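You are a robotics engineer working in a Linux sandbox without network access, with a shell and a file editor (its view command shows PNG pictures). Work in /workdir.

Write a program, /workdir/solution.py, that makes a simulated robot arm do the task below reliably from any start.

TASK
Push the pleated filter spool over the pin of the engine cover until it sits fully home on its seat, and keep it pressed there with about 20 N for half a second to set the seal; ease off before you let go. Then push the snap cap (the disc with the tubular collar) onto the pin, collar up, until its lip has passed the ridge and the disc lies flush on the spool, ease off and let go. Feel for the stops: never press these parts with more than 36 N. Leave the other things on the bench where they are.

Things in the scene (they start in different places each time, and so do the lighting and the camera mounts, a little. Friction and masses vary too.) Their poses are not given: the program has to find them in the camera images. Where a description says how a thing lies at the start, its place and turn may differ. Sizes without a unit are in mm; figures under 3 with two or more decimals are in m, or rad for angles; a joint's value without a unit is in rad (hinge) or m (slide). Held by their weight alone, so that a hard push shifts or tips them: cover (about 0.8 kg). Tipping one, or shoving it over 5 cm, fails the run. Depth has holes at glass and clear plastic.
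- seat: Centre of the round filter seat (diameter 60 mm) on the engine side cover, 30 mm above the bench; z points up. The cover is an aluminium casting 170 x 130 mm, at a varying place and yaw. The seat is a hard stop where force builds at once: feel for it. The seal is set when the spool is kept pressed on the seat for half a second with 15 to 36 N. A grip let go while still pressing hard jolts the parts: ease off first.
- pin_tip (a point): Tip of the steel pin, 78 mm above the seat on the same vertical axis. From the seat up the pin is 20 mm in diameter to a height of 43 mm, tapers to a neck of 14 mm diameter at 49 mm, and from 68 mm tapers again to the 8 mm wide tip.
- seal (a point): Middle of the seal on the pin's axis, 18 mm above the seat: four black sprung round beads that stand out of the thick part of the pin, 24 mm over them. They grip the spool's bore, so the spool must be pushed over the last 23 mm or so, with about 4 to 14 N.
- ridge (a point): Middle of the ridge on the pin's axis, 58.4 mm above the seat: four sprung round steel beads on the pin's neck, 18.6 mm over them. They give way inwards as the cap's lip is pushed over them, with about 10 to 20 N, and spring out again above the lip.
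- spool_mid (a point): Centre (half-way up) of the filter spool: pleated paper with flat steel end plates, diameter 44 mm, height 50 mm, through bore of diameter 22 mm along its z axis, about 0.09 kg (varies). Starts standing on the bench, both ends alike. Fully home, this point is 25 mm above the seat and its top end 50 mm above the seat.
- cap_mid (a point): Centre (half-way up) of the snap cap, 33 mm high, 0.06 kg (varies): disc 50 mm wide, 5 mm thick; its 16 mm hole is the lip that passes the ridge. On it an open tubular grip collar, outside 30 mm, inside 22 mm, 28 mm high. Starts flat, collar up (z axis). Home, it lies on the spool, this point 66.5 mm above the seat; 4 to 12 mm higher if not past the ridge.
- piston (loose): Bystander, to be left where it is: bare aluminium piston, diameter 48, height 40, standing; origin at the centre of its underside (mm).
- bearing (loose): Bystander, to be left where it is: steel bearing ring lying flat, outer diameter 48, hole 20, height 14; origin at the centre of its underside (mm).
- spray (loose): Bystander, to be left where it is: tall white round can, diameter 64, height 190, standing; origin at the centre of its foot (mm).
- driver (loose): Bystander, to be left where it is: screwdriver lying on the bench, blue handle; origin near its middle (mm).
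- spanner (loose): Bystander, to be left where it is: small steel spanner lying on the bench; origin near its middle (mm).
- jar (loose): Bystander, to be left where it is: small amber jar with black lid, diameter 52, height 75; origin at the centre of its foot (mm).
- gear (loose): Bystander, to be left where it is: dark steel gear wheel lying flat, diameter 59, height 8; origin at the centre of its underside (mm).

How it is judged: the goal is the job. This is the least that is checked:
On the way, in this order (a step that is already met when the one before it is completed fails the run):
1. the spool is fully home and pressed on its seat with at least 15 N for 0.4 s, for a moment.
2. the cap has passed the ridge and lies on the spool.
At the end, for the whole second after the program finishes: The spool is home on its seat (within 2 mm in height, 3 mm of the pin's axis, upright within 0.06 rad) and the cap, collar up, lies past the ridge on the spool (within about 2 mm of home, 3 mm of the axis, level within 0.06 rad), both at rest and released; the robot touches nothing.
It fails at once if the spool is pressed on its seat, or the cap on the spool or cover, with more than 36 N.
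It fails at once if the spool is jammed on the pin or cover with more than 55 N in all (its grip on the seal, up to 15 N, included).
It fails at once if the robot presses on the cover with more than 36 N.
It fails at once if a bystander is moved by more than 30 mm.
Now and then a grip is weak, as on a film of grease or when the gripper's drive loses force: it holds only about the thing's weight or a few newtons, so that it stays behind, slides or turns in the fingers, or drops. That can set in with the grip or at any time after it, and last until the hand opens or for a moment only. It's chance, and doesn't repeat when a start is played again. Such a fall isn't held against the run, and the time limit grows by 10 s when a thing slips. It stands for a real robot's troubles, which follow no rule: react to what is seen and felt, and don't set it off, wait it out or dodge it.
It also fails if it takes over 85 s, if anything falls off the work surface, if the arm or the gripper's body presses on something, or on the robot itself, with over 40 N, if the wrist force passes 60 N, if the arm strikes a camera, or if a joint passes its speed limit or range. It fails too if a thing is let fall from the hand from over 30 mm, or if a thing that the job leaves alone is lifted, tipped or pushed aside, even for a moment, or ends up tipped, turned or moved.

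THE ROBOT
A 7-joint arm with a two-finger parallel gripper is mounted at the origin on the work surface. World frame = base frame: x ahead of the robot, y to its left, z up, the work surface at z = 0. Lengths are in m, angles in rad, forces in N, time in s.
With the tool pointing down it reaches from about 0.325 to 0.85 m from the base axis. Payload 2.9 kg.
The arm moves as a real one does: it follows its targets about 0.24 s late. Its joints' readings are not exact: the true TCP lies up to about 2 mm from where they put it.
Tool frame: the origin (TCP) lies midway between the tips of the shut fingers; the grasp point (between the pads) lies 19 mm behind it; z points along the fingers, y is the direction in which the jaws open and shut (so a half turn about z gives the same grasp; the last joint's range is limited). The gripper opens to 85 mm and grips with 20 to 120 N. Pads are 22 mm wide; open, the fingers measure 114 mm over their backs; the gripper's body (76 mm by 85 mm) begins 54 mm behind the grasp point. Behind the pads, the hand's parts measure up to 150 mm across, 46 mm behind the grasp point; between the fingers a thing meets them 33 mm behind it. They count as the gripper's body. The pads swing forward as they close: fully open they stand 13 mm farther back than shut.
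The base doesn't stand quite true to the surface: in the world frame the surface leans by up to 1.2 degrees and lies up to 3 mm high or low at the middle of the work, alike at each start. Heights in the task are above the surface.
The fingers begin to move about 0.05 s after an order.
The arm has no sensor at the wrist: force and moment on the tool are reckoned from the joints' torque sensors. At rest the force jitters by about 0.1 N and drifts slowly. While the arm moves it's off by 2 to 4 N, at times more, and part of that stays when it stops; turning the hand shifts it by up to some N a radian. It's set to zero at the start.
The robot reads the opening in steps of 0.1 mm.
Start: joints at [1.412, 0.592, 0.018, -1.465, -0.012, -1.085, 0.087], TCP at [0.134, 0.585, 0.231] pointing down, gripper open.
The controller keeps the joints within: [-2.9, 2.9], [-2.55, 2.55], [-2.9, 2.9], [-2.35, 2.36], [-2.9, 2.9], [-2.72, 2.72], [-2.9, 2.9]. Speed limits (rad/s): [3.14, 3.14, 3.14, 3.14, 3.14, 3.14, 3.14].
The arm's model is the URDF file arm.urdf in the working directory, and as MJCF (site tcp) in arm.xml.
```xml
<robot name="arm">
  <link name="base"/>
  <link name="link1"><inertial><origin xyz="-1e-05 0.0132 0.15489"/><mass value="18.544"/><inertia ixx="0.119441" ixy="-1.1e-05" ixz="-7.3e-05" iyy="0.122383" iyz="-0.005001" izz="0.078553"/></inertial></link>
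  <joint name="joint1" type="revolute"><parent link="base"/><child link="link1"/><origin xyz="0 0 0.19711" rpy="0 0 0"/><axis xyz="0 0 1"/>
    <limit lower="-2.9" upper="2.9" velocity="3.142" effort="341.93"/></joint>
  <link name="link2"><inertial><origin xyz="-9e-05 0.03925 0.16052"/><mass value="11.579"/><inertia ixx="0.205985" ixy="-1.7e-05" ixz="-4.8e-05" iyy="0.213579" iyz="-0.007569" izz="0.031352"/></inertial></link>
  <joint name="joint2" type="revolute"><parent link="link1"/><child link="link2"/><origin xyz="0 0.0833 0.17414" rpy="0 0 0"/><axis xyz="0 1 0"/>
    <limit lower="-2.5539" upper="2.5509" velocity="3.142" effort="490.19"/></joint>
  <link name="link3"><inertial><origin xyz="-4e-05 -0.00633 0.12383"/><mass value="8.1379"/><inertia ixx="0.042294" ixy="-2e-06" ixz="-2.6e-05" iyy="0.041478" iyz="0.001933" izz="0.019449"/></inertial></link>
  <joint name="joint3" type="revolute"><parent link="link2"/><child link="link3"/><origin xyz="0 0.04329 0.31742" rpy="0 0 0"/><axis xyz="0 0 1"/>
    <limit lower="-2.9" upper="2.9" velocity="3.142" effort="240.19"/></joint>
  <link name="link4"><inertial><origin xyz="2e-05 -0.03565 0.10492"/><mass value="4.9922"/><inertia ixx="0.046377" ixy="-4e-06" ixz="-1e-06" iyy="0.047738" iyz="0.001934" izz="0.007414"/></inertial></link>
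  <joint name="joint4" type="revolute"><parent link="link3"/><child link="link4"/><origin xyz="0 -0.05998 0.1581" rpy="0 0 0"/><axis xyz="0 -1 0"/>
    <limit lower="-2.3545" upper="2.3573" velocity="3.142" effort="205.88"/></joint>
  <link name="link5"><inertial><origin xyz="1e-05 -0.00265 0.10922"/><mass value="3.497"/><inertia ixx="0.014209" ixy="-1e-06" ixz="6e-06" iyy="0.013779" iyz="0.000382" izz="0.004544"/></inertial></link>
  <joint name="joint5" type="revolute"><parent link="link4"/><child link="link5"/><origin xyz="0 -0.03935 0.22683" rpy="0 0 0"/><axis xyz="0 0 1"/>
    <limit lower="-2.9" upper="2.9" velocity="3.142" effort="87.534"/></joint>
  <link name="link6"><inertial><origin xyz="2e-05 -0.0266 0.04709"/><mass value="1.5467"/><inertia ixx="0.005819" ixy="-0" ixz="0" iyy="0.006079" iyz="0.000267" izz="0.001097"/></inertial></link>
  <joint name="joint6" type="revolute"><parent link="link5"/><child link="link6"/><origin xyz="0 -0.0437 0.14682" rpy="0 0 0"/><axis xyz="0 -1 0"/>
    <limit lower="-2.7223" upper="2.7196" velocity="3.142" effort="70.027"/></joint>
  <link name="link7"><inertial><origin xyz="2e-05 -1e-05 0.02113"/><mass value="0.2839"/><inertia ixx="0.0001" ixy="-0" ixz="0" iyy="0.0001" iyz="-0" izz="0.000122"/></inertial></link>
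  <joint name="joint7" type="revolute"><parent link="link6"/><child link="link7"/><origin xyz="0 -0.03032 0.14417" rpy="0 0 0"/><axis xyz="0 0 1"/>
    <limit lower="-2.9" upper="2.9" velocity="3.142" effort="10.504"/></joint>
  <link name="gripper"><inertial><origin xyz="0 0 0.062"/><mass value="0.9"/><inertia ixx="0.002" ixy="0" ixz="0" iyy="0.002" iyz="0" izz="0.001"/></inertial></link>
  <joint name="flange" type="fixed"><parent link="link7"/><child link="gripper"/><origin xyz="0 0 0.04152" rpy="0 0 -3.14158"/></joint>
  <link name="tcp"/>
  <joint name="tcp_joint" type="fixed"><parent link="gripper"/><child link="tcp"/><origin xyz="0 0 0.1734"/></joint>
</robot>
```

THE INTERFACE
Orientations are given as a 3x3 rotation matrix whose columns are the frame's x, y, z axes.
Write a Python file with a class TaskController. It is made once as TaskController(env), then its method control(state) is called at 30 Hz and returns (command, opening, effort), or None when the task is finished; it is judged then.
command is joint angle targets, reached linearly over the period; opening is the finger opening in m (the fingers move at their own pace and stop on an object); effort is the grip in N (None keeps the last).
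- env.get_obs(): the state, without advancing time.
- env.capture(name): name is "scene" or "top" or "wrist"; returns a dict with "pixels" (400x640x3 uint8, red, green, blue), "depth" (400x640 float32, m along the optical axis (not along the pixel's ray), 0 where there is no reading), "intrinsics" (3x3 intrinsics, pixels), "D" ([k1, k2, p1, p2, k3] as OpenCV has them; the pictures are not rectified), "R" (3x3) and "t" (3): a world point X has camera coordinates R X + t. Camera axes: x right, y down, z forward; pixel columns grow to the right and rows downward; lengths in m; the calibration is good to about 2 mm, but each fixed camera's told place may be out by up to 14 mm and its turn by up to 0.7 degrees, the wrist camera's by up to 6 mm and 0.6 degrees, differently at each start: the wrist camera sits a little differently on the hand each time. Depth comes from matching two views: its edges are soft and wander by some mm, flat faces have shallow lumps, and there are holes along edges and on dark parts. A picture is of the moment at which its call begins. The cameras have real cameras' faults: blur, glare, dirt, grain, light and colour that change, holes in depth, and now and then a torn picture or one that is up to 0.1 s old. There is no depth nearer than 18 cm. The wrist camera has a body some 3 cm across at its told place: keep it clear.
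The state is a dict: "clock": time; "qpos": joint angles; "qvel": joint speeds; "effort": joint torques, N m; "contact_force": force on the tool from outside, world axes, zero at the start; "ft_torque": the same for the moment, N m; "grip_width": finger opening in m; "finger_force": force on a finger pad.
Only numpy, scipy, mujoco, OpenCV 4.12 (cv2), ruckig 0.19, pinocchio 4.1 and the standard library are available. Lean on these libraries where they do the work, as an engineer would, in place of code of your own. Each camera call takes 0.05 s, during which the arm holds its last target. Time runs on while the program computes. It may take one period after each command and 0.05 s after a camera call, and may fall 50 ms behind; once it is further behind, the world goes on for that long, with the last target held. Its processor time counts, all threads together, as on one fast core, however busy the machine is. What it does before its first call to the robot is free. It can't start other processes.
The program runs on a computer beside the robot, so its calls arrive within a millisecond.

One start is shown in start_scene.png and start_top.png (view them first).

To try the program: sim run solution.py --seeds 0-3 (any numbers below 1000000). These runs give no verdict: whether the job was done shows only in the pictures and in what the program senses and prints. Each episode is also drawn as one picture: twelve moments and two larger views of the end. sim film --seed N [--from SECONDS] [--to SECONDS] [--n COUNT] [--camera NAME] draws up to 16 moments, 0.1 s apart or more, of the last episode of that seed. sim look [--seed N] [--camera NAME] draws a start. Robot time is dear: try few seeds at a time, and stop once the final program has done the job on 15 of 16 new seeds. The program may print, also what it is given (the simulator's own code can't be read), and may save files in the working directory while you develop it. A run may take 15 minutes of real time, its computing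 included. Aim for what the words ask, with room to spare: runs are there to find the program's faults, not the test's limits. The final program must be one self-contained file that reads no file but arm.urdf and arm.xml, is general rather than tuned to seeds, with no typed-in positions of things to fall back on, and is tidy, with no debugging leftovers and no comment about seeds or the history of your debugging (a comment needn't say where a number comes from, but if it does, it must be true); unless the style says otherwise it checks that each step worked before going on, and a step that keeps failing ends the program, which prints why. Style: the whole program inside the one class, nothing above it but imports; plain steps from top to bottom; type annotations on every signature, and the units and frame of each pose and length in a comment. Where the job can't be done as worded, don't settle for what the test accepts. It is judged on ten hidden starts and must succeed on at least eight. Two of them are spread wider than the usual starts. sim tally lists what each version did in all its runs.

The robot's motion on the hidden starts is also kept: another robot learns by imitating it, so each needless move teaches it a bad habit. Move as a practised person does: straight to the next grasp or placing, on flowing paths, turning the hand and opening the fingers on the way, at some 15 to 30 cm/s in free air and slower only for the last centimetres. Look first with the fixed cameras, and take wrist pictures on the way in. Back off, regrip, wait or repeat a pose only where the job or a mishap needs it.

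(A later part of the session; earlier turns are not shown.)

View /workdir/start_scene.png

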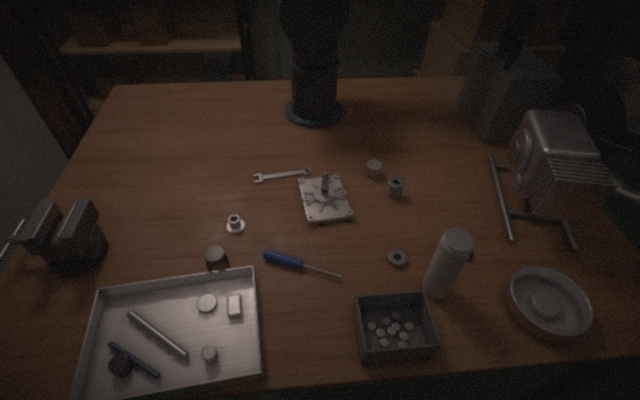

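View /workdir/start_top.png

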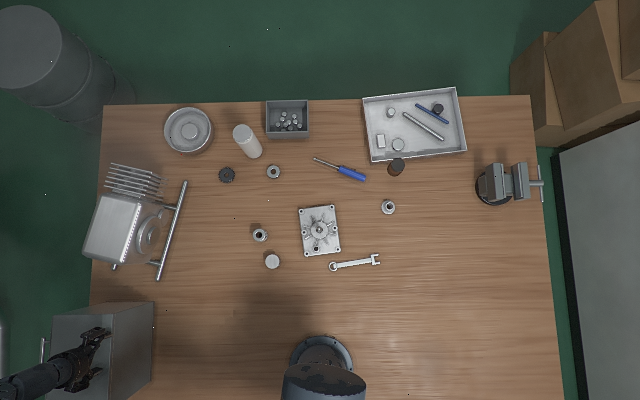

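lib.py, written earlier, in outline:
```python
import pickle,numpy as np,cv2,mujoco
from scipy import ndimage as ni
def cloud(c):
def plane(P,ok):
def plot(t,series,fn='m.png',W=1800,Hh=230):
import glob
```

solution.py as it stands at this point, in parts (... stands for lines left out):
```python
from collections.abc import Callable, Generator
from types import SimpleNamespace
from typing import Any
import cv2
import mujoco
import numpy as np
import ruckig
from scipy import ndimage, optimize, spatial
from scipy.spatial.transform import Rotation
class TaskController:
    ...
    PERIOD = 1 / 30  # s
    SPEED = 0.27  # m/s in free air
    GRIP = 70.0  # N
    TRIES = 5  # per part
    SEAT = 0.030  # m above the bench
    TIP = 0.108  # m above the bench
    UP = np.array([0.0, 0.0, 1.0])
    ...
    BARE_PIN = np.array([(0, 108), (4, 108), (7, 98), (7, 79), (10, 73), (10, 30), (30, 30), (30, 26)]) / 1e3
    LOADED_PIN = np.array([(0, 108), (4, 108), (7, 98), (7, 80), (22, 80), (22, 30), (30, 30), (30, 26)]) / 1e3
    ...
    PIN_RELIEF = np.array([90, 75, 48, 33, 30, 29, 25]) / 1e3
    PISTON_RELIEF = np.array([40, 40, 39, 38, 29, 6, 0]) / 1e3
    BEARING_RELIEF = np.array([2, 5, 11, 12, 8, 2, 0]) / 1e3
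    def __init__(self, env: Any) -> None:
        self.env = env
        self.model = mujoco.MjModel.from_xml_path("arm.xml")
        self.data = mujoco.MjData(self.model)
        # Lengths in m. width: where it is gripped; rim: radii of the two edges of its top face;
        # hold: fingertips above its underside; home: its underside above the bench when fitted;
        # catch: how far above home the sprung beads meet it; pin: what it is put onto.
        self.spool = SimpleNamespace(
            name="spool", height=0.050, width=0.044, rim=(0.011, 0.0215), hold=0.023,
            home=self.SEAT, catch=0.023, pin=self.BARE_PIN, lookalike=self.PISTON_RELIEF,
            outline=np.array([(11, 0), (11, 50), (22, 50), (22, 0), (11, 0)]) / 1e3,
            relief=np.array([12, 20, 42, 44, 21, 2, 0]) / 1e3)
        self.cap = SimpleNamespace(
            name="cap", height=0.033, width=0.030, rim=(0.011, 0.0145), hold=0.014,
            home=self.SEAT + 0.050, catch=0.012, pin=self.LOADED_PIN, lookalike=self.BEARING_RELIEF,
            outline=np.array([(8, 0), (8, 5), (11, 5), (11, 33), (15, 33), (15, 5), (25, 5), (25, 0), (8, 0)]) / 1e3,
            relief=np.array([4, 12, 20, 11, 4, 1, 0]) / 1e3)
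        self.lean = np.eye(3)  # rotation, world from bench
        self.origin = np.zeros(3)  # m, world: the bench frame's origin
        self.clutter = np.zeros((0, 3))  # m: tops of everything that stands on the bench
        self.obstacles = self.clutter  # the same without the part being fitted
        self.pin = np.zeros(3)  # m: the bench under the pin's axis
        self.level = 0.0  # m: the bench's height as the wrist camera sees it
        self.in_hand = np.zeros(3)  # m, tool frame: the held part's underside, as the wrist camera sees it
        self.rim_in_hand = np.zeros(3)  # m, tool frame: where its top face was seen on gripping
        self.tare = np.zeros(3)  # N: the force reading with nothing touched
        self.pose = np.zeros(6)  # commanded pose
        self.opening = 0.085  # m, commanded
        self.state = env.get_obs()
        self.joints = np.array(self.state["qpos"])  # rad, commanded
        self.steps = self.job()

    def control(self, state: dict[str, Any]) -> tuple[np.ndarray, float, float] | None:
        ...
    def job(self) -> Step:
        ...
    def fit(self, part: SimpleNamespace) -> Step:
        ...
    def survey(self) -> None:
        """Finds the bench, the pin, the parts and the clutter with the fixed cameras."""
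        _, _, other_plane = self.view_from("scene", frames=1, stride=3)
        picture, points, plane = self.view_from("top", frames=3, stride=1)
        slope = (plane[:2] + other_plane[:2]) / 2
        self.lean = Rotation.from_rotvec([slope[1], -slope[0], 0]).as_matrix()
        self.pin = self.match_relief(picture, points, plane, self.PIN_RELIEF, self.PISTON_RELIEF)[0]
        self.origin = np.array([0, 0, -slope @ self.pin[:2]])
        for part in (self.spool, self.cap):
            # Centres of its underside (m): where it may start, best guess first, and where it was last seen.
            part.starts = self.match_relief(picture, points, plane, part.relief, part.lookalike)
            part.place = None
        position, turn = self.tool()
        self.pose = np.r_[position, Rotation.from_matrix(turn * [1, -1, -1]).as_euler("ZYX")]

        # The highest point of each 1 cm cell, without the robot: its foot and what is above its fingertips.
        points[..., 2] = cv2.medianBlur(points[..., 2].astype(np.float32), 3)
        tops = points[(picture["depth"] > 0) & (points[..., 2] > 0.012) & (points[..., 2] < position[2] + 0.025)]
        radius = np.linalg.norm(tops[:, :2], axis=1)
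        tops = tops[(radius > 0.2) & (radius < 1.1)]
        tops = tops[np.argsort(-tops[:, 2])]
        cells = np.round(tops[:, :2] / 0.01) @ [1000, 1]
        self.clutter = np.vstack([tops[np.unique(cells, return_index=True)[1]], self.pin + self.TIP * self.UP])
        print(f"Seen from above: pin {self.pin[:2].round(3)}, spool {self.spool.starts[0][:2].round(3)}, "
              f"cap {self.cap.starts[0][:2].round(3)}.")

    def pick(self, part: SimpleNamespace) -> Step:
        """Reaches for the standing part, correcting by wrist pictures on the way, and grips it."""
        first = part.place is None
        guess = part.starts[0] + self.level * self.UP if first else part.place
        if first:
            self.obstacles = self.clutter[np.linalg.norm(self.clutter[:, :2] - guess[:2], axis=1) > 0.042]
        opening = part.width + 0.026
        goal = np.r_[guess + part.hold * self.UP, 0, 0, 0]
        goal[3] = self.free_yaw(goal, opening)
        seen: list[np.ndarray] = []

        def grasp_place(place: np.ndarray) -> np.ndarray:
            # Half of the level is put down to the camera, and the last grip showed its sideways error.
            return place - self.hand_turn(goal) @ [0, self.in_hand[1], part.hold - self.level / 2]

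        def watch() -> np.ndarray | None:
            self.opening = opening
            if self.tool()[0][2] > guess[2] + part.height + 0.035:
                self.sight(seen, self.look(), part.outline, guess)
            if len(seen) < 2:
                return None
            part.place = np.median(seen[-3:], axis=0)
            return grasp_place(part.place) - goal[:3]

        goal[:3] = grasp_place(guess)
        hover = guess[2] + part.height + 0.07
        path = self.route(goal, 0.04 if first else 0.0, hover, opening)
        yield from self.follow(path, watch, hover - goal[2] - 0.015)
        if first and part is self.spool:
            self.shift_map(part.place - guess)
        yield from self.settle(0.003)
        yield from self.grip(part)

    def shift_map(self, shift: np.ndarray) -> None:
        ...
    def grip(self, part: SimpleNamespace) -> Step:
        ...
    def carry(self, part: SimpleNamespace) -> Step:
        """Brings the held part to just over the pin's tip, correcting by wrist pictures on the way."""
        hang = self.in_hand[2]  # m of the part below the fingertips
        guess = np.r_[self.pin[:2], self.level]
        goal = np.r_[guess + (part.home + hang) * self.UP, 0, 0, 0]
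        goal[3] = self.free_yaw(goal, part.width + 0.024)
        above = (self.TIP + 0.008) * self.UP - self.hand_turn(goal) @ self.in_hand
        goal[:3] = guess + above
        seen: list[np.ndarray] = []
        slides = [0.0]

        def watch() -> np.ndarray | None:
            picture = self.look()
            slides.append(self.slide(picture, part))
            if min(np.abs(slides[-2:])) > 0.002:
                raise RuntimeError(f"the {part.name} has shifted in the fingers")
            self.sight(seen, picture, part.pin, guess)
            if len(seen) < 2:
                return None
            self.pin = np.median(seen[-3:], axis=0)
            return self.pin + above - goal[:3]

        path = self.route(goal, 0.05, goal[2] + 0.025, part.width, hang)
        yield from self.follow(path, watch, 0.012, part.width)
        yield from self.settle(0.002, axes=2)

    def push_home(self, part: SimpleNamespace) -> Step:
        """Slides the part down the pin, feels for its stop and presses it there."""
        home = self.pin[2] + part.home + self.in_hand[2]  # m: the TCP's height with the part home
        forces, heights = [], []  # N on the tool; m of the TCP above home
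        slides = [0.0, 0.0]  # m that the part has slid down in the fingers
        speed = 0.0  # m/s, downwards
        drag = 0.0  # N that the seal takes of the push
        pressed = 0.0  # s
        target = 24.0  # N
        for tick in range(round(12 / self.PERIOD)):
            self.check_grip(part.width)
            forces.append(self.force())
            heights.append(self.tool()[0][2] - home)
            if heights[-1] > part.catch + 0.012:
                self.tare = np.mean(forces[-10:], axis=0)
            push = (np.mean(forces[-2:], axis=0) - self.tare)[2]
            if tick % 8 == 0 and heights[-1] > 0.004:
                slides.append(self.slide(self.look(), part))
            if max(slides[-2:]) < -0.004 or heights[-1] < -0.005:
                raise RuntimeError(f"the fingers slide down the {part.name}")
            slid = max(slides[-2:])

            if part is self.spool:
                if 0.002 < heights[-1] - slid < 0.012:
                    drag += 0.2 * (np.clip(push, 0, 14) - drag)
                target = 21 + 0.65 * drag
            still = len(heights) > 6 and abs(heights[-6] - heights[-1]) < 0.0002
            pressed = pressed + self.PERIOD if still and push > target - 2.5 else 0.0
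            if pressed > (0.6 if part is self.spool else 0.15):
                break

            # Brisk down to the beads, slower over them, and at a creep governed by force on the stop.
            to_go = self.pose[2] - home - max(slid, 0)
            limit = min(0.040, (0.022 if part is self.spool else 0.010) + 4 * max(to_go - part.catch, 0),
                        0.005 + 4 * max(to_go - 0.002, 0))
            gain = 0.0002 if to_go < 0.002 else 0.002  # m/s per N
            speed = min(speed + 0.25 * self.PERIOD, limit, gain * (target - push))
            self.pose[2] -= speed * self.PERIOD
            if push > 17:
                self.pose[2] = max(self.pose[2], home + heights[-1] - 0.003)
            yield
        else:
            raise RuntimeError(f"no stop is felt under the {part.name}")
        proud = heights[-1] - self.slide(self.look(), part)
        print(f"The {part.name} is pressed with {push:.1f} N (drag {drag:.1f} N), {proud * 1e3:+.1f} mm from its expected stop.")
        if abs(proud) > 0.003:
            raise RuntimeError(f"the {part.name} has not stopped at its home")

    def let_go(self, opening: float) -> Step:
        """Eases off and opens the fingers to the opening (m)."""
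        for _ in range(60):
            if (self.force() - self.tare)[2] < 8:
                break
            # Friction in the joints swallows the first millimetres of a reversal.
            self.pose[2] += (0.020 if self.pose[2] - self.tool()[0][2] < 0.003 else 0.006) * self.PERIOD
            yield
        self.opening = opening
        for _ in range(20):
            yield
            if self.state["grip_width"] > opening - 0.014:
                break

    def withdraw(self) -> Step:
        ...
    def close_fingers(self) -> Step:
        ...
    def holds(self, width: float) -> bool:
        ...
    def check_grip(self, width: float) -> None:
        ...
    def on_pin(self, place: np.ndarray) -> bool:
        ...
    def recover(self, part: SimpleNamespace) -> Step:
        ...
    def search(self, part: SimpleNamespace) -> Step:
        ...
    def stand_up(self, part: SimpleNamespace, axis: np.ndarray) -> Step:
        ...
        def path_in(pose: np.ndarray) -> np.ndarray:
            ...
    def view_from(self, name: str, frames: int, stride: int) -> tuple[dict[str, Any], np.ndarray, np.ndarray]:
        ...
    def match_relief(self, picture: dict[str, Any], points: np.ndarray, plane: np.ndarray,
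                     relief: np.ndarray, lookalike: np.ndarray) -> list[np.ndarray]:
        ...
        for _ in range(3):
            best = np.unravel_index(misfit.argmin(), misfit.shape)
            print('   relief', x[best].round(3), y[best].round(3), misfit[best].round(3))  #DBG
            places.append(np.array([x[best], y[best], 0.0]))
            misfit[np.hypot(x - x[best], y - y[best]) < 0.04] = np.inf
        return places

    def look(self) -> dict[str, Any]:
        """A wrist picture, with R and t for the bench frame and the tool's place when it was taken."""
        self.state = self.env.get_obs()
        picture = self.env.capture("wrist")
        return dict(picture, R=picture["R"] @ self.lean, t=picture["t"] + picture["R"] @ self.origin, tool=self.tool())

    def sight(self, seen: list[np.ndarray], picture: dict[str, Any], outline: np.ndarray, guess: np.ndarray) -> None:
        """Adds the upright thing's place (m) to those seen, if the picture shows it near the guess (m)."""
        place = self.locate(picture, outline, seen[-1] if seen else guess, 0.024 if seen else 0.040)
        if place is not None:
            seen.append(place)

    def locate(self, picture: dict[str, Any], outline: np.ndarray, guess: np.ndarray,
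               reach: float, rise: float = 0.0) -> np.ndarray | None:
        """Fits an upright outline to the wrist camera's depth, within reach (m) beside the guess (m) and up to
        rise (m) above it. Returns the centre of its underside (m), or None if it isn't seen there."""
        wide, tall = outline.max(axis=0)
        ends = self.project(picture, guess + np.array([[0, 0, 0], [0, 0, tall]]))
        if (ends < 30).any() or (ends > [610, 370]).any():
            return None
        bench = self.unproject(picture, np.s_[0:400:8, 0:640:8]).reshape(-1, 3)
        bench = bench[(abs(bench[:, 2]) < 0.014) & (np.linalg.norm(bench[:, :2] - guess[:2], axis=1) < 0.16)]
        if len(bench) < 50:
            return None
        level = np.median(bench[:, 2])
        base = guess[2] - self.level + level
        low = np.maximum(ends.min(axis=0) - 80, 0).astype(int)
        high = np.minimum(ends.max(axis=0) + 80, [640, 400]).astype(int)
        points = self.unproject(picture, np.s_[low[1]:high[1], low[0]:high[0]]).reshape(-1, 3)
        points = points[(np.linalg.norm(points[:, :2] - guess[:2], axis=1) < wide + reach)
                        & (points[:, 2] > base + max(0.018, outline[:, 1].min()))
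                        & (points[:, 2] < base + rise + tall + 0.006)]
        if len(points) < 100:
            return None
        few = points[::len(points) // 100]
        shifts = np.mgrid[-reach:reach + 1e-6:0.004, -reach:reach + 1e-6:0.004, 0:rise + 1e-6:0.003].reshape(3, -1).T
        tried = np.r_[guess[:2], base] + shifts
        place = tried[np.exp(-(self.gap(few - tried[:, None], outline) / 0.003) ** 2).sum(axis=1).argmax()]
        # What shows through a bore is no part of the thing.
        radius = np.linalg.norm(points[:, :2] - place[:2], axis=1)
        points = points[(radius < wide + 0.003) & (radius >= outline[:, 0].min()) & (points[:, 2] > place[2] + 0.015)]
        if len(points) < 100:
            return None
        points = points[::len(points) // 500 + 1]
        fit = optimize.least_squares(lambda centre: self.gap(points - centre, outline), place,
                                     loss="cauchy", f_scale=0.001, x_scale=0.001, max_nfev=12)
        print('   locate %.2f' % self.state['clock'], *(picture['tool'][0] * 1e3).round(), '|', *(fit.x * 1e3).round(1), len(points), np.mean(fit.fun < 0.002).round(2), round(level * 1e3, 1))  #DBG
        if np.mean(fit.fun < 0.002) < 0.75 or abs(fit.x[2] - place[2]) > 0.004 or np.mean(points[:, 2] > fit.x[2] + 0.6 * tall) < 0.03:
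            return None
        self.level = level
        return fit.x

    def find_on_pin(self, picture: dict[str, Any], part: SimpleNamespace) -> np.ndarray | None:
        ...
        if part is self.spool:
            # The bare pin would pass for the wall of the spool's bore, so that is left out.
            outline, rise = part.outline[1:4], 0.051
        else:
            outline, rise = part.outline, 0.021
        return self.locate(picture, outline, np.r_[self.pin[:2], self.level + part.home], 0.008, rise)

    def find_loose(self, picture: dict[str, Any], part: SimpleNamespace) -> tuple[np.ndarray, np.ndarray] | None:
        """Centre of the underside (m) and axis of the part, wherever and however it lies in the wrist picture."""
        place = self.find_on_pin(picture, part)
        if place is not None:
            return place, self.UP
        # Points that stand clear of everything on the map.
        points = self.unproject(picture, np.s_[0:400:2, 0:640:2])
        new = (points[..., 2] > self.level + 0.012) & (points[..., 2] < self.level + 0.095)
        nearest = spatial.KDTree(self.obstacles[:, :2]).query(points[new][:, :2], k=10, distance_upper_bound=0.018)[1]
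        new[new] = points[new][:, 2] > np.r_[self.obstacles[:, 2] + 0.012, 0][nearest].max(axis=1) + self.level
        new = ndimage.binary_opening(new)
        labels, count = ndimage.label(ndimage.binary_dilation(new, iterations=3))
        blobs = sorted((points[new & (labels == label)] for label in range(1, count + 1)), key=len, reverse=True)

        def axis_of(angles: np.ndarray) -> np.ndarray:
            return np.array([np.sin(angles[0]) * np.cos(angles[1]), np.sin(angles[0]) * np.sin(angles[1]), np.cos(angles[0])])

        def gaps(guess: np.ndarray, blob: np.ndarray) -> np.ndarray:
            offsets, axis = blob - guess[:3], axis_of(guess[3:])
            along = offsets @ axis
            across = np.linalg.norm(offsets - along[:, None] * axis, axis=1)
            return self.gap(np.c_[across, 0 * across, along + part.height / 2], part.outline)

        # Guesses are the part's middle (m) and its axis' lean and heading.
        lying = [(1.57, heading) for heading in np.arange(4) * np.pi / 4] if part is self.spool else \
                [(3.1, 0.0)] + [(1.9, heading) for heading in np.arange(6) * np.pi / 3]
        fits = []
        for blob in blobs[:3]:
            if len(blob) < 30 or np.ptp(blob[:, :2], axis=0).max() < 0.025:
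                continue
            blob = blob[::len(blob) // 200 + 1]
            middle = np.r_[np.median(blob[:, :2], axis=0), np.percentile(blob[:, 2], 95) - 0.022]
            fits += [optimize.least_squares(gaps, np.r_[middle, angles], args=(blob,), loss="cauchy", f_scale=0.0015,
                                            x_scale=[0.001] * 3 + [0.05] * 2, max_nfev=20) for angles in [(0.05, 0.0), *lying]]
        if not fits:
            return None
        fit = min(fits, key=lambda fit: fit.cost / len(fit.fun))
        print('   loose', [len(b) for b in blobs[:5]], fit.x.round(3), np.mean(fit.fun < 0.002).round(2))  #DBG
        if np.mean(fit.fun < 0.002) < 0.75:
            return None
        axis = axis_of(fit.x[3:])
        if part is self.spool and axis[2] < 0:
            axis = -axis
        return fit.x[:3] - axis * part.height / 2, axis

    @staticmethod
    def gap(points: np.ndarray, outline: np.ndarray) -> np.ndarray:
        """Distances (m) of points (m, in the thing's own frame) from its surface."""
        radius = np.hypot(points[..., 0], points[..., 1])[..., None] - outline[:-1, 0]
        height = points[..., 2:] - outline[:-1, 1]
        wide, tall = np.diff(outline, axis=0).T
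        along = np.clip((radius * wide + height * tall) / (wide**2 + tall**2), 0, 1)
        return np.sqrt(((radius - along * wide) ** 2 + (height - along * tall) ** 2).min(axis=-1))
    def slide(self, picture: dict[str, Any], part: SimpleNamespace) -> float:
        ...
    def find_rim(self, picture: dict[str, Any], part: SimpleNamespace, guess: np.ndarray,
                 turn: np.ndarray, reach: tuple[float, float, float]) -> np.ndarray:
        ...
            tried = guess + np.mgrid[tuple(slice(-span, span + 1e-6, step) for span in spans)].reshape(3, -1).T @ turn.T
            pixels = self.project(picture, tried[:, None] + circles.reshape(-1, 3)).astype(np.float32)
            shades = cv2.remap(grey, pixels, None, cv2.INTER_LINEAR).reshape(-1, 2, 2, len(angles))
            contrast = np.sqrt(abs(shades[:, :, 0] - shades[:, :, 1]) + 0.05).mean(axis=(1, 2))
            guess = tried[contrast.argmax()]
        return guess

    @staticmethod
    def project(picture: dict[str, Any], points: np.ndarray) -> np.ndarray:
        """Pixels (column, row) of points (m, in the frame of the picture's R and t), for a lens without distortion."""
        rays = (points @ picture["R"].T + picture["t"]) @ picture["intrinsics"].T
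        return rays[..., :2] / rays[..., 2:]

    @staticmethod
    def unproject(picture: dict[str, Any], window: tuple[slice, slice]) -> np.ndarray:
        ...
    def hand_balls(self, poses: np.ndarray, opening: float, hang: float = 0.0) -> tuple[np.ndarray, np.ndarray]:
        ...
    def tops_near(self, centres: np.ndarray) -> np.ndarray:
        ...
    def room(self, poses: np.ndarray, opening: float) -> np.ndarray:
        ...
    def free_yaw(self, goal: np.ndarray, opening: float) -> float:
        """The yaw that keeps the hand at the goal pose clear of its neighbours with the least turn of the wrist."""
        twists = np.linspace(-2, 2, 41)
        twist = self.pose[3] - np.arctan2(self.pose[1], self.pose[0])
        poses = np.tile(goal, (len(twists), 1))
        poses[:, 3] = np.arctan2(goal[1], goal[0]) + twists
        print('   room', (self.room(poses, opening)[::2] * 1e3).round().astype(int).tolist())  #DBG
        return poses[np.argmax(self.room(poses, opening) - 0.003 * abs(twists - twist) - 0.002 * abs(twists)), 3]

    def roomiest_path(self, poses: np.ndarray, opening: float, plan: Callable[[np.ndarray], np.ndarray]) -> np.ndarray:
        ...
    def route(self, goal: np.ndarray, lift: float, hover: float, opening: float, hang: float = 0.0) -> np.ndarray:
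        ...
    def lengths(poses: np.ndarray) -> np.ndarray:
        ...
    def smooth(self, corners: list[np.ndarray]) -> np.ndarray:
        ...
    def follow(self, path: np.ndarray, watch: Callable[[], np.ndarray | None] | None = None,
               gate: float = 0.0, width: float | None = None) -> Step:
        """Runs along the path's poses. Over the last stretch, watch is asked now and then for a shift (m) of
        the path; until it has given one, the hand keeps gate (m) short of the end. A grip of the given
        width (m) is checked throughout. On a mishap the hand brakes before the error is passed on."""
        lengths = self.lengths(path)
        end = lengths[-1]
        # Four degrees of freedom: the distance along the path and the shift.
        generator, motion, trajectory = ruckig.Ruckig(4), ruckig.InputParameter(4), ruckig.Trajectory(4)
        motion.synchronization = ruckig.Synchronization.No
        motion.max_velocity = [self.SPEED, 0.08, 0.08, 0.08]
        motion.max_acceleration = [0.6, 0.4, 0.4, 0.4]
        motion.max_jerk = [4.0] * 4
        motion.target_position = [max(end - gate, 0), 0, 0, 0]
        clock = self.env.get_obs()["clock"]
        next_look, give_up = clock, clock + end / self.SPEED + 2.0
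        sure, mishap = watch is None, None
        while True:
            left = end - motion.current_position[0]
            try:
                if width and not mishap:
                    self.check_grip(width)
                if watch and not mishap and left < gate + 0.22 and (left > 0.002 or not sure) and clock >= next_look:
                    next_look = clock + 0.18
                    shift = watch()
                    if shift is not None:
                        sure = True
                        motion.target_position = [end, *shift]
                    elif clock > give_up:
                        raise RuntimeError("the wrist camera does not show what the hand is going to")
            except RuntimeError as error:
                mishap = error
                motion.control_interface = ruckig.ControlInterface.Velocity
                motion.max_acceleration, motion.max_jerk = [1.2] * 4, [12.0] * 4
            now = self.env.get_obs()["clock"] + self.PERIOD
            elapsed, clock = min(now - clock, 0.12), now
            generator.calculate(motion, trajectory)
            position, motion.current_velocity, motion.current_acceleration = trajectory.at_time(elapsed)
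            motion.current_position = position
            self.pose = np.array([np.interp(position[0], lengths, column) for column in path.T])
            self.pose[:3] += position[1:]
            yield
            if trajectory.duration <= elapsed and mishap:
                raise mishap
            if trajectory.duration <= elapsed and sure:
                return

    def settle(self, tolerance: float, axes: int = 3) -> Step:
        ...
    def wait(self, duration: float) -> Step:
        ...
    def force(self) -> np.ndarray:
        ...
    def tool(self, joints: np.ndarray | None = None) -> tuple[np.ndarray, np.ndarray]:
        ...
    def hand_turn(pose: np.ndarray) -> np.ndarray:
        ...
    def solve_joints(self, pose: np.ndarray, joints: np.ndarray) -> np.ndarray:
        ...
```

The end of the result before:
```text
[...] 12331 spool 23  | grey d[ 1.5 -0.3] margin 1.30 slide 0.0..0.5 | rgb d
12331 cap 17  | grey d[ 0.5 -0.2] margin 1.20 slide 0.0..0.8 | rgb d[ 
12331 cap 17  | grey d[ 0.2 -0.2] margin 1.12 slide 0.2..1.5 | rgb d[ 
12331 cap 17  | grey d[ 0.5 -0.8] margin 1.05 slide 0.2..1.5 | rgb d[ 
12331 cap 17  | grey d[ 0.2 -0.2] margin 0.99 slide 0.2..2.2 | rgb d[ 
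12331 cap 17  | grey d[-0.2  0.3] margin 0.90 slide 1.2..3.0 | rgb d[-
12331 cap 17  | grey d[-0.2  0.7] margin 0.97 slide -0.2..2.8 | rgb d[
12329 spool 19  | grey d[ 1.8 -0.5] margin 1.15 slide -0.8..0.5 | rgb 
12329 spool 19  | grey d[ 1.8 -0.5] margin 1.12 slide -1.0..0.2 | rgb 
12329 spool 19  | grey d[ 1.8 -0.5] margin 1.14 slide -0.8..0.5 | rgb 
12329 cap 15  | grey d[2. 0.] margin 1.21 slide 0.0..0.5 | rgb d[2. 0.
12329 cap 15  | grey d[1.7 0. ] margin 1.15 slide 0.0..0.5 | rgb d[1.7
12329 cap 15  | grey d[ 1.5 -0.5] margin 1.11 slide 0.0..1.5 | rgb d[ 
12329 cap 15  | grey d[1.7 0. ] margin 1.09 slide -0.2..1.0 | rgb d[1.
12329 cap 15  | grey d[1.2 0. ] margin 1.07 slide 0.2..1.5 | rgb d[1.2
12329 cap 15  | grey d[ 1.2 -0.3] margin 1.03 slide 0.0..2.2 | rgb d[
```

```bash
cd /workdir; cat > ed.py <<'E'
import re
s=open('solution.py').read()
def R(a,b,n=1):
    global s
    assert s.count(a)>=1,a
    assert n==0 or s.count(a)==n,(s.count(a),a)
    s=s.replace(a,b)
def between(a,b,new):
    global s
    i=s.index(a);j=s.index(b,i);s=s[:i]+new+s[j:]
def save(): open('solution.py','w').write(s)
E
cat > e1.py <<'E'
exec(open('ed.py').read())
R('''        self.clutter = np.zeros((0, 3))  # m''','''        self.mount = (np.zeros(3), np.eye(3))  # the TCP's place (m) and rotation in the wrist camera's frame
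        self.clutter = np.zeros((0, 3))  # m''')
R('''        slope = (plane[:2] + other_plane[:2]) / 2
''','''        wrist = self.env.capture("wrist")
        position, turn = self.tool()  # still in the world frame
        self.mount = (wrist["R"] @ position + wrist["t"], wrist["R"] @ turn)
        slope = (plane[:2] + other_plane[:2]) / 2
''')
between('    def look(self)','    def locate(','''    def look(self) -> dict[str, Any]:
        """A wrist picture, with R and t for the bench frame and the TCP's place (m) and rotation.
        These come from the picture's own pose, as a picture may be late."""
        self.state = self.env.get_obs()
        picture = self.env.capture("wrist")
        turn, shift = picture["R"] @ self.lean, picture["t"] + picture["R"] @ self.origin
        return dict(picture, R=turn, t=shift, tool=((self.mount[0] - shift) @ turn, turn.T @ self.mount[1]))

    def sight(self, seen: list[np.ndarray], picture: dict[str, Any], outline: np.ndarray, guess: np.ndarray) -> np.ndarray | None:
        """Looks for an upright thing near the guess (m) and adds its place (m) to those seen.
        Returns its place once the latest sightings agree."""
        place = self.locate(picture, outline, np.r_[guess[:2], guess[2]], 0.040)
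        if place is not None:
            seen.append(place)
        if len(seen) < 2 or (len(seen) == 2 and np.linalg.norm(seen[0] - seen[1]) > 0.004):
            return None
        return np.median(seen[-3:], axis=0)

''')
between('    def locate(','    def find_loose','''    def locate(self, picture: dict[str, Any], outline: np.ndarray, guess: np.ndarray, reach: float) -> np.ndarray | None:
        """Fits an upright outline to the wrist camera's depth within reach (m) beside the guess (m, its height
        taken from the bench as this picture has it). Returns the centre of its underside (m), or None."""
        wide, tall = outline.max(axis=0)
        ends = self.project(picture, guess + np.array([[0, 0, 0], [0, 0, tall]]))
        if (ends < 30).any() or (ends > [610, 370]).any():
            return None
        bench = self.unproject(picture, np.s_[0:400:8, 0:640:8]).reshape(-1, 3)
        bench = bench[(abs(bench[:, 2]) < 0.016) & (np.linalg.norm(bench[:, :2] - guess[:2], axis=1) < 0.18)]
        if len(bench) < 50:
            return None
        level = np.median(bench[:, 2])
        base = level + guess[2]
        low = np.maximum(ends.min(axis=0) - 80, 0).astype(int)
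        high = np.minimum(ends.max(axis=0) + 80, [640, 400]).astype(int)
        points = self.unproject(picture, np.s_[low[1]:high[1], low[0]:high[0]]).reshape(-1, 3)
        points = points[(np.linalg.norm(points[:, :2] - guess[:2], axis=1) < wide + reach)
                        & (points[:, 2] > base + max(0.018, outline[:, 1].min())) & (points[:, 2] < base + tall + 0.006)]
        if len(points) < 100:
            return None
        few = points[::len(points) // 100]
        shifts = np.mgrid[-reach:reach + 1e-6:0.004, -reach:reach + 1e-6:0.004, 0:1].reshape(3, -1).T
        tried = np.r_[guess[:2], base] + shifts
        place = tried[np.exp(-(self.gap(few - tried[:, None], outline) / 0.003) ** 2).sum(axis=1).argmax()]
        # What shows through a bore is no part of the thing.
        radius = np.linalg.norm(points[:, :2] - place[:2], axis=1)
        points = points[(radius < wide + 0.003) & (radius >= outline[:, 0].min())]
        if len(points) < 100:
            return None
        points = points[::len(points) // 500 + 1]
        fit = optimize.least_squares(lambda centre: self.gap(points - centre, outline), place,
                                     loss="cauchy", f_scale=0.001, x_scale=0.001, max_nfev=12)
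        print('   locate %.2f' % self.state['clock'], *(picture['tool'][0] * 1e3).round(), '|', *(fit.x * 1e3).round(1), len(points), np.mean(fit.fun < 0.002).round(2), round(level * 1e3, 1), round(self.seen_through(picture, self.surface(outline, fit.x, self.UP)), 3))  #DBG
        if np.mean(fit.fun < 0.002) < 0.75 or abs(fit.x[2] - base) > 0.004 \\
                or self.seen_through(picture, self.surface(outline, fit.x, self.UP)) > 0.08:
            return None
        self.level = level
        return fit.x

    def find_on_pin(self, picture: dict[str, Any], part: SimpleNamespace) -> np.ndarray | None:
        """Centre of the part's underside (m) if it is seen upright somewhere along the pin."""
        points = self.unproject(picture, np.s_[0:400:2, 0:640:2]).reshape(-1, 3)
        radius = np.linalg.norm(points[:, :2] - self.pin[:2], axis=1)
        heights = points[(radius > 0.011) & (radius < part.rim[1] + 0.002) & (points[:, 2] < 0.17), 2] - self.level
        if len(heights) < 20:
            return None
        base = np.percentile(heights, 90) - part.height
        if base < part.home - 0.004:
            return None
        return self.locate(picture, part.outline, np.r_[self.pin[:2], base], 0.012)

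''')
R('''            if len(blob) < 30 or np.ptp(blob[:, :2], axis=0).max() < 0.025:
                continue''','''            if len(blob) < 30 or np.ptp(blob[:, :2], axis=0).max() < 0.025 or np.percentile(blob[:, 2], 90) < self.level + 0.024:
                continue''')
between('        if not fits:','    @staticmethod\n    def gap','''        for fit in sorted(fits, key=lambda fit: fit.cost / len(fit.fun)):
            axis = axis_of(fit.x[3:])
            if part is self.spool and axis[2] < 0:
                axis = -axis
            place = fit.x[:3] - axis * part.height / 2
            surface = self.surface(part.outline, place, axis)
            print('   loose', [len(b) for b in blobs[:5]], *fit.x.round(3), np.mean(fit.fun < 0.002).round(2), round(self.seen_through(picture, surface), 2), round(surface[:, 2].min() - self.level, 4))  #DBG
            if np.mean(fit.fun < 0.002) > 0.7 and surface[:, 2].min() > self.level - 0.006 and self.seen_through(picture, surface) < 0.08:
                return place, axis
        return None

    @staticmethod
    def surface(outline: np.ndarray, place: np.ndarray, axis: np.ndarray) -> np.ndarray:
        """Points (m) all over a round thing that has its underside at the place (m) and the given axis."""
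        lengths = np.r_[0, np.cumsum(np.linalg.norm(np.diff(outline, axis=0), axis=1))]
        radius, height = (np.interp(np.arange(0, lengths[-1], 0.003), lengths, column)[:, None, None] for column in outline.T)
        angles = np.linspace(0, 2 * np.pi, 20, endpoint=False)
        circle = np.c_[np.cos(angles), np.sin(angles)] @ np.linalg.svd(axis[None])[2][1:]
        return (place + radius * circle + height * axis).reshape(-1, 3)

    def seen_through(self, picture: dict[str, Any], surface: np.ndarray) -> float:
        """The share of a supposed thing's surface points (m) at which the camera sees something farther off."""
        nearest = cv2.erode(picture["depth"], np.ones((3, 3), np.uint8))
        seen = cv2.remap(nearest, self.project(picture, surface)[None].astype(np.float32), None, cv2.INTER_NEAREST)[0]
        behind = seen - (surface @ picture["R"][2] + picture["t"][2]) > 0.006
        return behind.sum() / max((seen > 0).sum(), 1)

''')
R('''        place = self.locate(picture, outline, np.r_[guess[:2], guess[2]], 0.040)''','''        place = self.locate(picture, outline, guess, 0.040)''')
R('''Looks for an upright thing near the guess (m) and adds its place (m) to those seen.
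        Returns''','''Looks for an upright thing near the guess (m, as for locate) and adds its place (m) to those seen.
        Returns''')
# pick
R('''        guess = part.starts[0] + self.level * self.UP if first else part.place
''','''        guess = part.starts[0] if first else part.place - self.level * self.UP
''')
between('''            if self.tool()[0][2] > guess[2] + part.height + 0.035:''','''        hover = guess''','''            if self.tool()[0][2] < guess[2] + part.height + 0.025:
                return None
            place = self.sight(seen, self.look(), part.outline, guess)
            if place is None:
                return None
            part.place = place
            return grasp_place(place) - goal[:3]

        goal[:3] = grasp_place(guess + self.level * self.UP)
''')
R("hover = guess[2] + part.height + 0.07","hover = guess[2] + part.height + 0.08")
R("path, watch, hover - goal[2] - 0.015)","path, watch, hover - goal[2] - 0.025)")
R('''        guess = np.r_[self.pin[:2], self.level]
''','''        guess = self.pin * [1, 1, 0]
''')
R("(self.TIP + 0.008) * self.UP","(self.TIP + 0.016) * self.UP")
R("goal[:3] = guess + above","goal[:3] = guess + self.level * self.UP + above")
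R('''            self.sight(seen, picture, part.pin, guess)
            if len(seen) < 2:
                return None
            self.pin = np.median(seen[-3:], axis=0)
            return self.pin + above - goal[:3]''','''            place = self.sight(seen, picture, part.pin, guess)
            if place is None:
                return None
            self.pin = place
            return place + above - goal[:3]''')
R("goal[2] + 0.025, part.width, hang)","goal[2] + 0.018, part.width, hang)")
R('''self.follow(path, watch, 0.012, part.width)
        yield from self.settle(0.002, axes=2)''','''self.follow(path, watch, width=part.width)
        yield from self.settle(0.004, axes=2)''')
R("elif clock > give_up:","elif not sure and clock > give_up:")
R("0.003 * abs(twists - twist) - 0.002 * abs(twists)","0.002 * abs(twists - twist) - 0.003 * abs(twists)")
R("(0.6 if part is self.spool else 0.15)","(0.5 if part is self.spool else 0.1)")
R("(0.020 if self.pose[2] - self.tool()[0][2] < 0.003 else 0.006)","(0.025 if self.pose[2] - self.tool()[0][2] < 0.0035 else 0.007)")
save()
E
python e1.py; cat > off2.py <<'E'
from lib import *
import sys,time
from solution import TaskController
class Env:
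    def get_obs(s): return dict(qpos=np.zeros(7),clock=0.)
L,P=load(12329);c=TaskController(Env());c.pin=np.array([.5394,.1229,.003]);c.level=.002;c.obstacles=np.array([[.54,.12,.108]])
for t,tag,p in P:
    if 26<t<29: print(t,c.find_on_pin(p,c.cap))
    if 8<t<8.8: print(t,'bare',c.find_on_pin(p,c.spool),c.locate(p,c.BARE_PIN,np.r_[c.pin[:2],0],.04) is not None,c.locate(p,c.LOADED_PIN,np.r_[c.pin[:2],0],.04))
    if 19.5<t<20.2: print(t,'loaded',c.find_on_pin(p,c.spool),c.find_on_pin(p,c.cap),c.locate(p,c.LOADED_PIN,np.r_[c.pin[:2],0],.04))
    if 17<t<17.7: print(t,'cap',c.locate(p,c.cap.outline,np.r_[.48,.37,0],.04))
E
python off2.py
```

```text
   locate 0.00 494.0 -47.0 132.0 | 537.2 124.2 1.5 461 0.98 1.4 0.0
   locate 0.00 494.0 -47.0 132.0 | 532.7 136.0 1.5 486 0.64 1.4 0.655
8.125 bare None True None
   locate 0.00 505.0 -4.0 141.0 | 537.8 123.9 1.6 452 0.97 1.3 0.0
   locate 0.00 505.0 -4.0 141.0 | 537.4 124.5 1.3 452 0.56 1.3 0.532
8.3083 bare None True None
   locate 0.00 516.0 41.0 151.0 | 538.2 123.7 1.9 498 0.98 1.4 0.0
   locate 0.00 516.0 41.0 151.0 | 538.0 124.2 1.6 498 0.61 1.4 0.458
8.4917 bare None True None
   locate 0.00 529.0 84.0 163.0 | 538.7 123.5 2.1 460 0.98 1.7 0.0
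   locate 0.00 529.0 84.0 163.0 | 537.8 124.1 2.0 460 0.63 1.7 0.497
8.675 bare None True None
   locate 0.00 514.0 249.0 129.0 | 483.8 368.8 1.8 378 1.0 1.8 0.0
17.0083 cap [0.4838 0.3688 0.0018]
   locate 0.00 503.0 291.0 123.0 | 483.9 368.8 2.1 319 1.0 1.9 0.0
17.1917 cap [0.4839 0.3688 0.0021]
   locate 0.00 494.0 336.0 114.0 | 484.5 368.6 2.6 294 0.99 2.1 0.0
17.375 cap [0.4845 0.3686 0.0026]
   locate 0.00 485.0 359.0 83.0 | 485.0 368.9 2.6 414 0.99 2.3 0.0
17.5583 cap [0.485  0.3689 0.0026]
   locate 0.00 507.0 286.0 103.0 | 540.9 122.5 34.2 487 0.95 2.8 0.0
   locate 0.00 507.0 286.0 103.0 | 541.0 122.5 3.9 498 0.93 2.8 0.003
19.6083 loaded [0.5409 0.1225 0.0342] None [0.541  0.1225 0.0039]
   locate 0.00 516.0 244.0 120.0 | 540.0 122.5 34.0 429 0.97 2.6 0.0
   locate 0.00 516.0 244.0 120.0 | 540.1 122.8 3.6 487 0.91 2.6 0.0
19.7917 loaded [0.54   0.1225 0.034 ] None [0.5401 0.1228 0.0036]
   locate 0.00 525.0 201.0 136.0 | 539.0 123.0 33.7 464 0.98 2.4 0.0
   locate 0.00 525.0 201.0 136.0 | 539.4 123.0 3.3 462 0.91 2.4 0.0
19.975 loaded [0.539  0.123  0.0337] None [0.5394 0.123  0.0033]
   locate 0.00 536.0 159.0 152.0 | 538.7 123.0 33.4 375 0.98 2.1 0.0
   locate 0.00 536.0 159.0 152.0 | 539.0 122.8 3.0 418 0.92 2.1 0.003
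20.1583 loaded [0.5387 0.123  0.0334] None [0.539  0.1228 0.003 ]
   locate 0.00 541.0 122.0 161.0 | 540.5 123.1 82.7 409 0.98 1.9 0.0
26.4417 [0.5405 0.1231 0.0827]
   locate 0.00 540.0 122.0 163.0 | 540.6 123.2 82.7 393 0.98 1.9 0.003
26.525 [0.5406 0.1232 0.0827]
   locate 0.00 540.0 122.0 163.0 | 540.5 123.1 82.8 397 0.98 2.0 0.0
26.6083 [0.5405 0.1231 0.0828]
   locate 0.00 540.0 122.0 164.0 | 540.5 123.0 82.7 399 0.98 2.1 0.005
26.6917 [0.5405 0.123  0.0827]
   locate 0.00 540.0 121.0 176.0 | 540.3 123.0 82.7 339 0.99 2.0 0.0
27.3417 [0.5403 0.123  0.0827]
   locate 0.00 540.0 121.0 180.0 | 540.2 123.1 82.6 332 0.98 2.0 0.003
27.7083 [0.5402 0.1231 0.0826]
   locate 0.00 540.0 122.0 180.0 | 540.3 123.1 82.7 332 0.98 2.0 0.0
28.1083 [0.5403 0.1231 0.0827]
   locate 0.00 540.0 122.0 180.0 | 540.2 123.0 82.6 322 0.98 2.0 0.0
28.5 [0.5402 0.123  0.0826]
   locate 0.00 540.0 122.0 181.0 | 540.4 123.1 82.7 328 0.98 2.0 0.0
28.875 [0.5404 0.1231 0.0827]
```

```bash
cd /workdir; sed -i 's/self.tare)\[2\] < 8:/self.tare)[2] < 10:/' solution.py; rm -rf data/run_9798; cat solution.py wrap.txt > dev.py; sim run dev.py --seeds 8-13 > out.txt; grep -v "relief\|room\|locate" out.txt
```

```text
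seed 8: ran (25.35 s, 0.18 s of it while the program computed)
  peaks (forces smoothed over 0.04 s; joint_speed as a share of its limit): {'wrist_N': 23.62, 'joint_speed': 0.18}
  printed:
    Seen from above: pin [ 0.636 -0.048], spool [0.426 0.344], cap [ 0.468 -0.198].
    /workdir/data/run_29211
    The spool is gripped, 41.4 mm wide, at [-0.2 -0.5 21.4] mm in the hand.
    The spool is pressed with 23.0 N (drag 3.8 N), +0.1 mm from its expected stop.
    The cap is gripped, 27.1 mm wide, at [-0.5 -1.8 14. ] mm in the hand.
    The cap is pressed with 22.6 N (drag 0.0 N), +1.5 mm from its expected stop.
    The cap is seen +0.4 mm from its home.
    Done after 24.0 s.
seed 9: ran (25.55 s, 0.18 s of it while the program computed)
  peaks (forces smoothed over 0.04 s; joint_speed as a share of its limit): {'wrist_N': 24.9, 'joint_speed': 0.21}
  printed:
    Seen from above: pin [0.64  0.058], spool [0.456 0.186], cap [ 0.526 -0.22 ].
    /workdir/data/run_29212
    The spool is gripped, 41.3 mm wide, at [-0.8  3.3 22. ] mm in the hand.
    The spool is pressed with 24.8 N (drag 5.7 N), +0.4 mm from its expected stop.
    The cap is gripped, 27.6 mm wide, at [-0.4  3.8 12.6] mm in the hand.
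    The cap is pressed with 22.8 N (drag 0.0 N), +0.8 mm from its expected stop.
    The cap is seen -0.0 mm from its home.
    Done after 24.2 s.
seed 10: ran (25.45 s, 0.18 s of it while the program computed)
  peaks (forces smoothed over 0.04 s; joint_speed as a share of its limit): {'wrist_N': 26.27, 'joint_speed': 0.21}
  printed:
    Seen from above: pin [0.532 0.066], spool [ 0.408 -0.166], cap [0.614 0.226].
    /workdir/data/run_29216
    The spool is gripped, 41.3 mm wide, at [-0.9 -3.7 24.3] mm in the hand.
    The spool is pressed with 28.0 N (drag 6.1 N), -0.1 mm from its expected stop.
    The cap is gripped, 27.6 mm wide, at [-0.5 -3.7 17.1] mm in the hand.
    The cap is pressed with 24.4 N (drag 0.0 N), -0.3 mm from its expected stop.
    The cap is seen +0.0 mm from its home.
    Done after 24.1 s.
seed 11: ran (25.29 s, 0.16 s of it while the program computed)
  peaks (forces smoothed over 0.04 s; joint_speed as a share of its limit): {'wrist_N': 26.83, 'joint_speed': 0.18}
  printed:
    Seen from above: pin [0.486 0.096], spool [0.382 0.382], cap [ 0.41  -0.314].
    /workdir/data/run_29214
    The spool is gripped, 41.1 mm wide, at [-0.9  3.5 24.4] mm in the hand.
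    The spool is pressed with 27.3 N (drag 4.7 N), +0.0 mm from its expected stop.
    The cap is gripped, 27.7 mm wide, at [-0.4  2.7 16.1] mm in the hand.
       slide 17.59 -1.0
       slide 17.77 -1.0
       slide 17.96 -1.0
       slide 18.14 -1.0
       slide 18.62 -1.0
       slide 19.57 -1.3
       slide 19.89 -1.0
       slide 20.21 -1.2
       slide 20.52 -1.2
       slide 20.84 -1.3
       slide 22.02 -1.2
    The cap is pressed with 24.8 N (drag 0.0 N), +1.7 mm from its expected stop.
    The cap is seen -0.6 mm from its home.
    Done after 23.9 s.
seed 12: ran (24.38 s, 0.15 s of it while the program computed)
  peaks (forces smoothed over 0.04 s; joint_speed as a share of its limit): {'wrist_N': 31.19, 'joint_speed': 0.19}
  printed:
    Seen from above: pin [ 0.422 -0.08 ], spool [0.624 0.294], cap [ 0.47 -0.3 ].
    /workdir/data/run_9489
    The spool is gripped, 41.3 mm wide, at [-0.4 -0.6 24.1] mm in the hand.
    The spool is pressed with 29.6 N (drag 2.9 N), +0.1 mm from its expected stop.
    The cap is gripped, 26.6 mm wide, at [-0.6 -0.3 14.7] mm in the hand.
    The cap is pressed with 27.6 N (drag 0.0 N), -0.7 mm from its expected stop.
    The cap is seen +0.4 mm from its home.
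    Done after 23.0 s.
seed 13: ran (36.67 s, 0.13 s of it while the program computed)
  peaks (forces smoothed over 0.04 s; joint_speed as a share of its limit): {'wrist_N': 26.22, 'joint_speed': 0.2}
  printed:
    Seen from above: pin [0.536 0.002], spool [0.45  0.202], cap [ 0.414 -0.28 ].
    /workdir/data/run_9492
    The spool is gripped, 41.1 mm wide, at [-0.6  3.8 22. ] mm in the hand.
       slide 5.48 3.5
       slide 5.67 3.5
    Mishap at 5.9 s: the spool has shifted in the fingers.
       slide 5.88 3.7
       loose [303, 11] 0.443 0.185 0.03 -0.003 -0.778 0.99 0.0 -0.0001
       loose [312, 14] 0.443 0.185 0.03 0.008 1.245 0.98 0.0 -0.0002
    The spool is found at [0.443 0.184 0.005], leaning 0 degrees.
    The spool is gripped, 41.1 mm wide, at [-0.4  4.2 21.8] mm in the hand.
       slide 12.07 25.0
    Mishap at 12.5 s: the part is not in the fingers, which are 28 mm apart.
       loose [367, 15] 0.441 0.181 0.029 0.013 0.584 0.97 0.0 -0.0004
       loose [356, 10] 0.441 0.181 0.029 0.01 -0.107 0.97 0.0 -0.0005
    The spool is found at [0.441 0.181 0.004], leaning 1 degrees.
    The spool is gripped, 41.1 mm wide, at [-0.6  3.9 22.3] mm in the hand.
    The spool is pressed with 27.3 N (drag 5.2 N), -0.5 mm from its expected stop.
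    The cap is gripped, 26.8 mm wide, at [-0.7  4.3 12.9] mm in the hand.
    The cap is pressed with 24.2 N (drag 0.0 N), +0.5 mm from its expected stop.
    The cap is seen -0.2 mm from its home.
    Done after 35.3 s.
seed 8 drawn, picture: /workdir/pics/film_21_8.png
seed 9 drawn, picture: /workdir/pics/film_21_9.png
seed 10 drawn, picture: /workdir/pics/film_21_10.png
seed 11 drawn, picture: /workdir/pics/film_21_11.png
seed 12 drawn, picture: /workdir/pics/film_21_12.png
seed 13 drawn, picture: /workdir/pics/film_21_13.png
6 run
```

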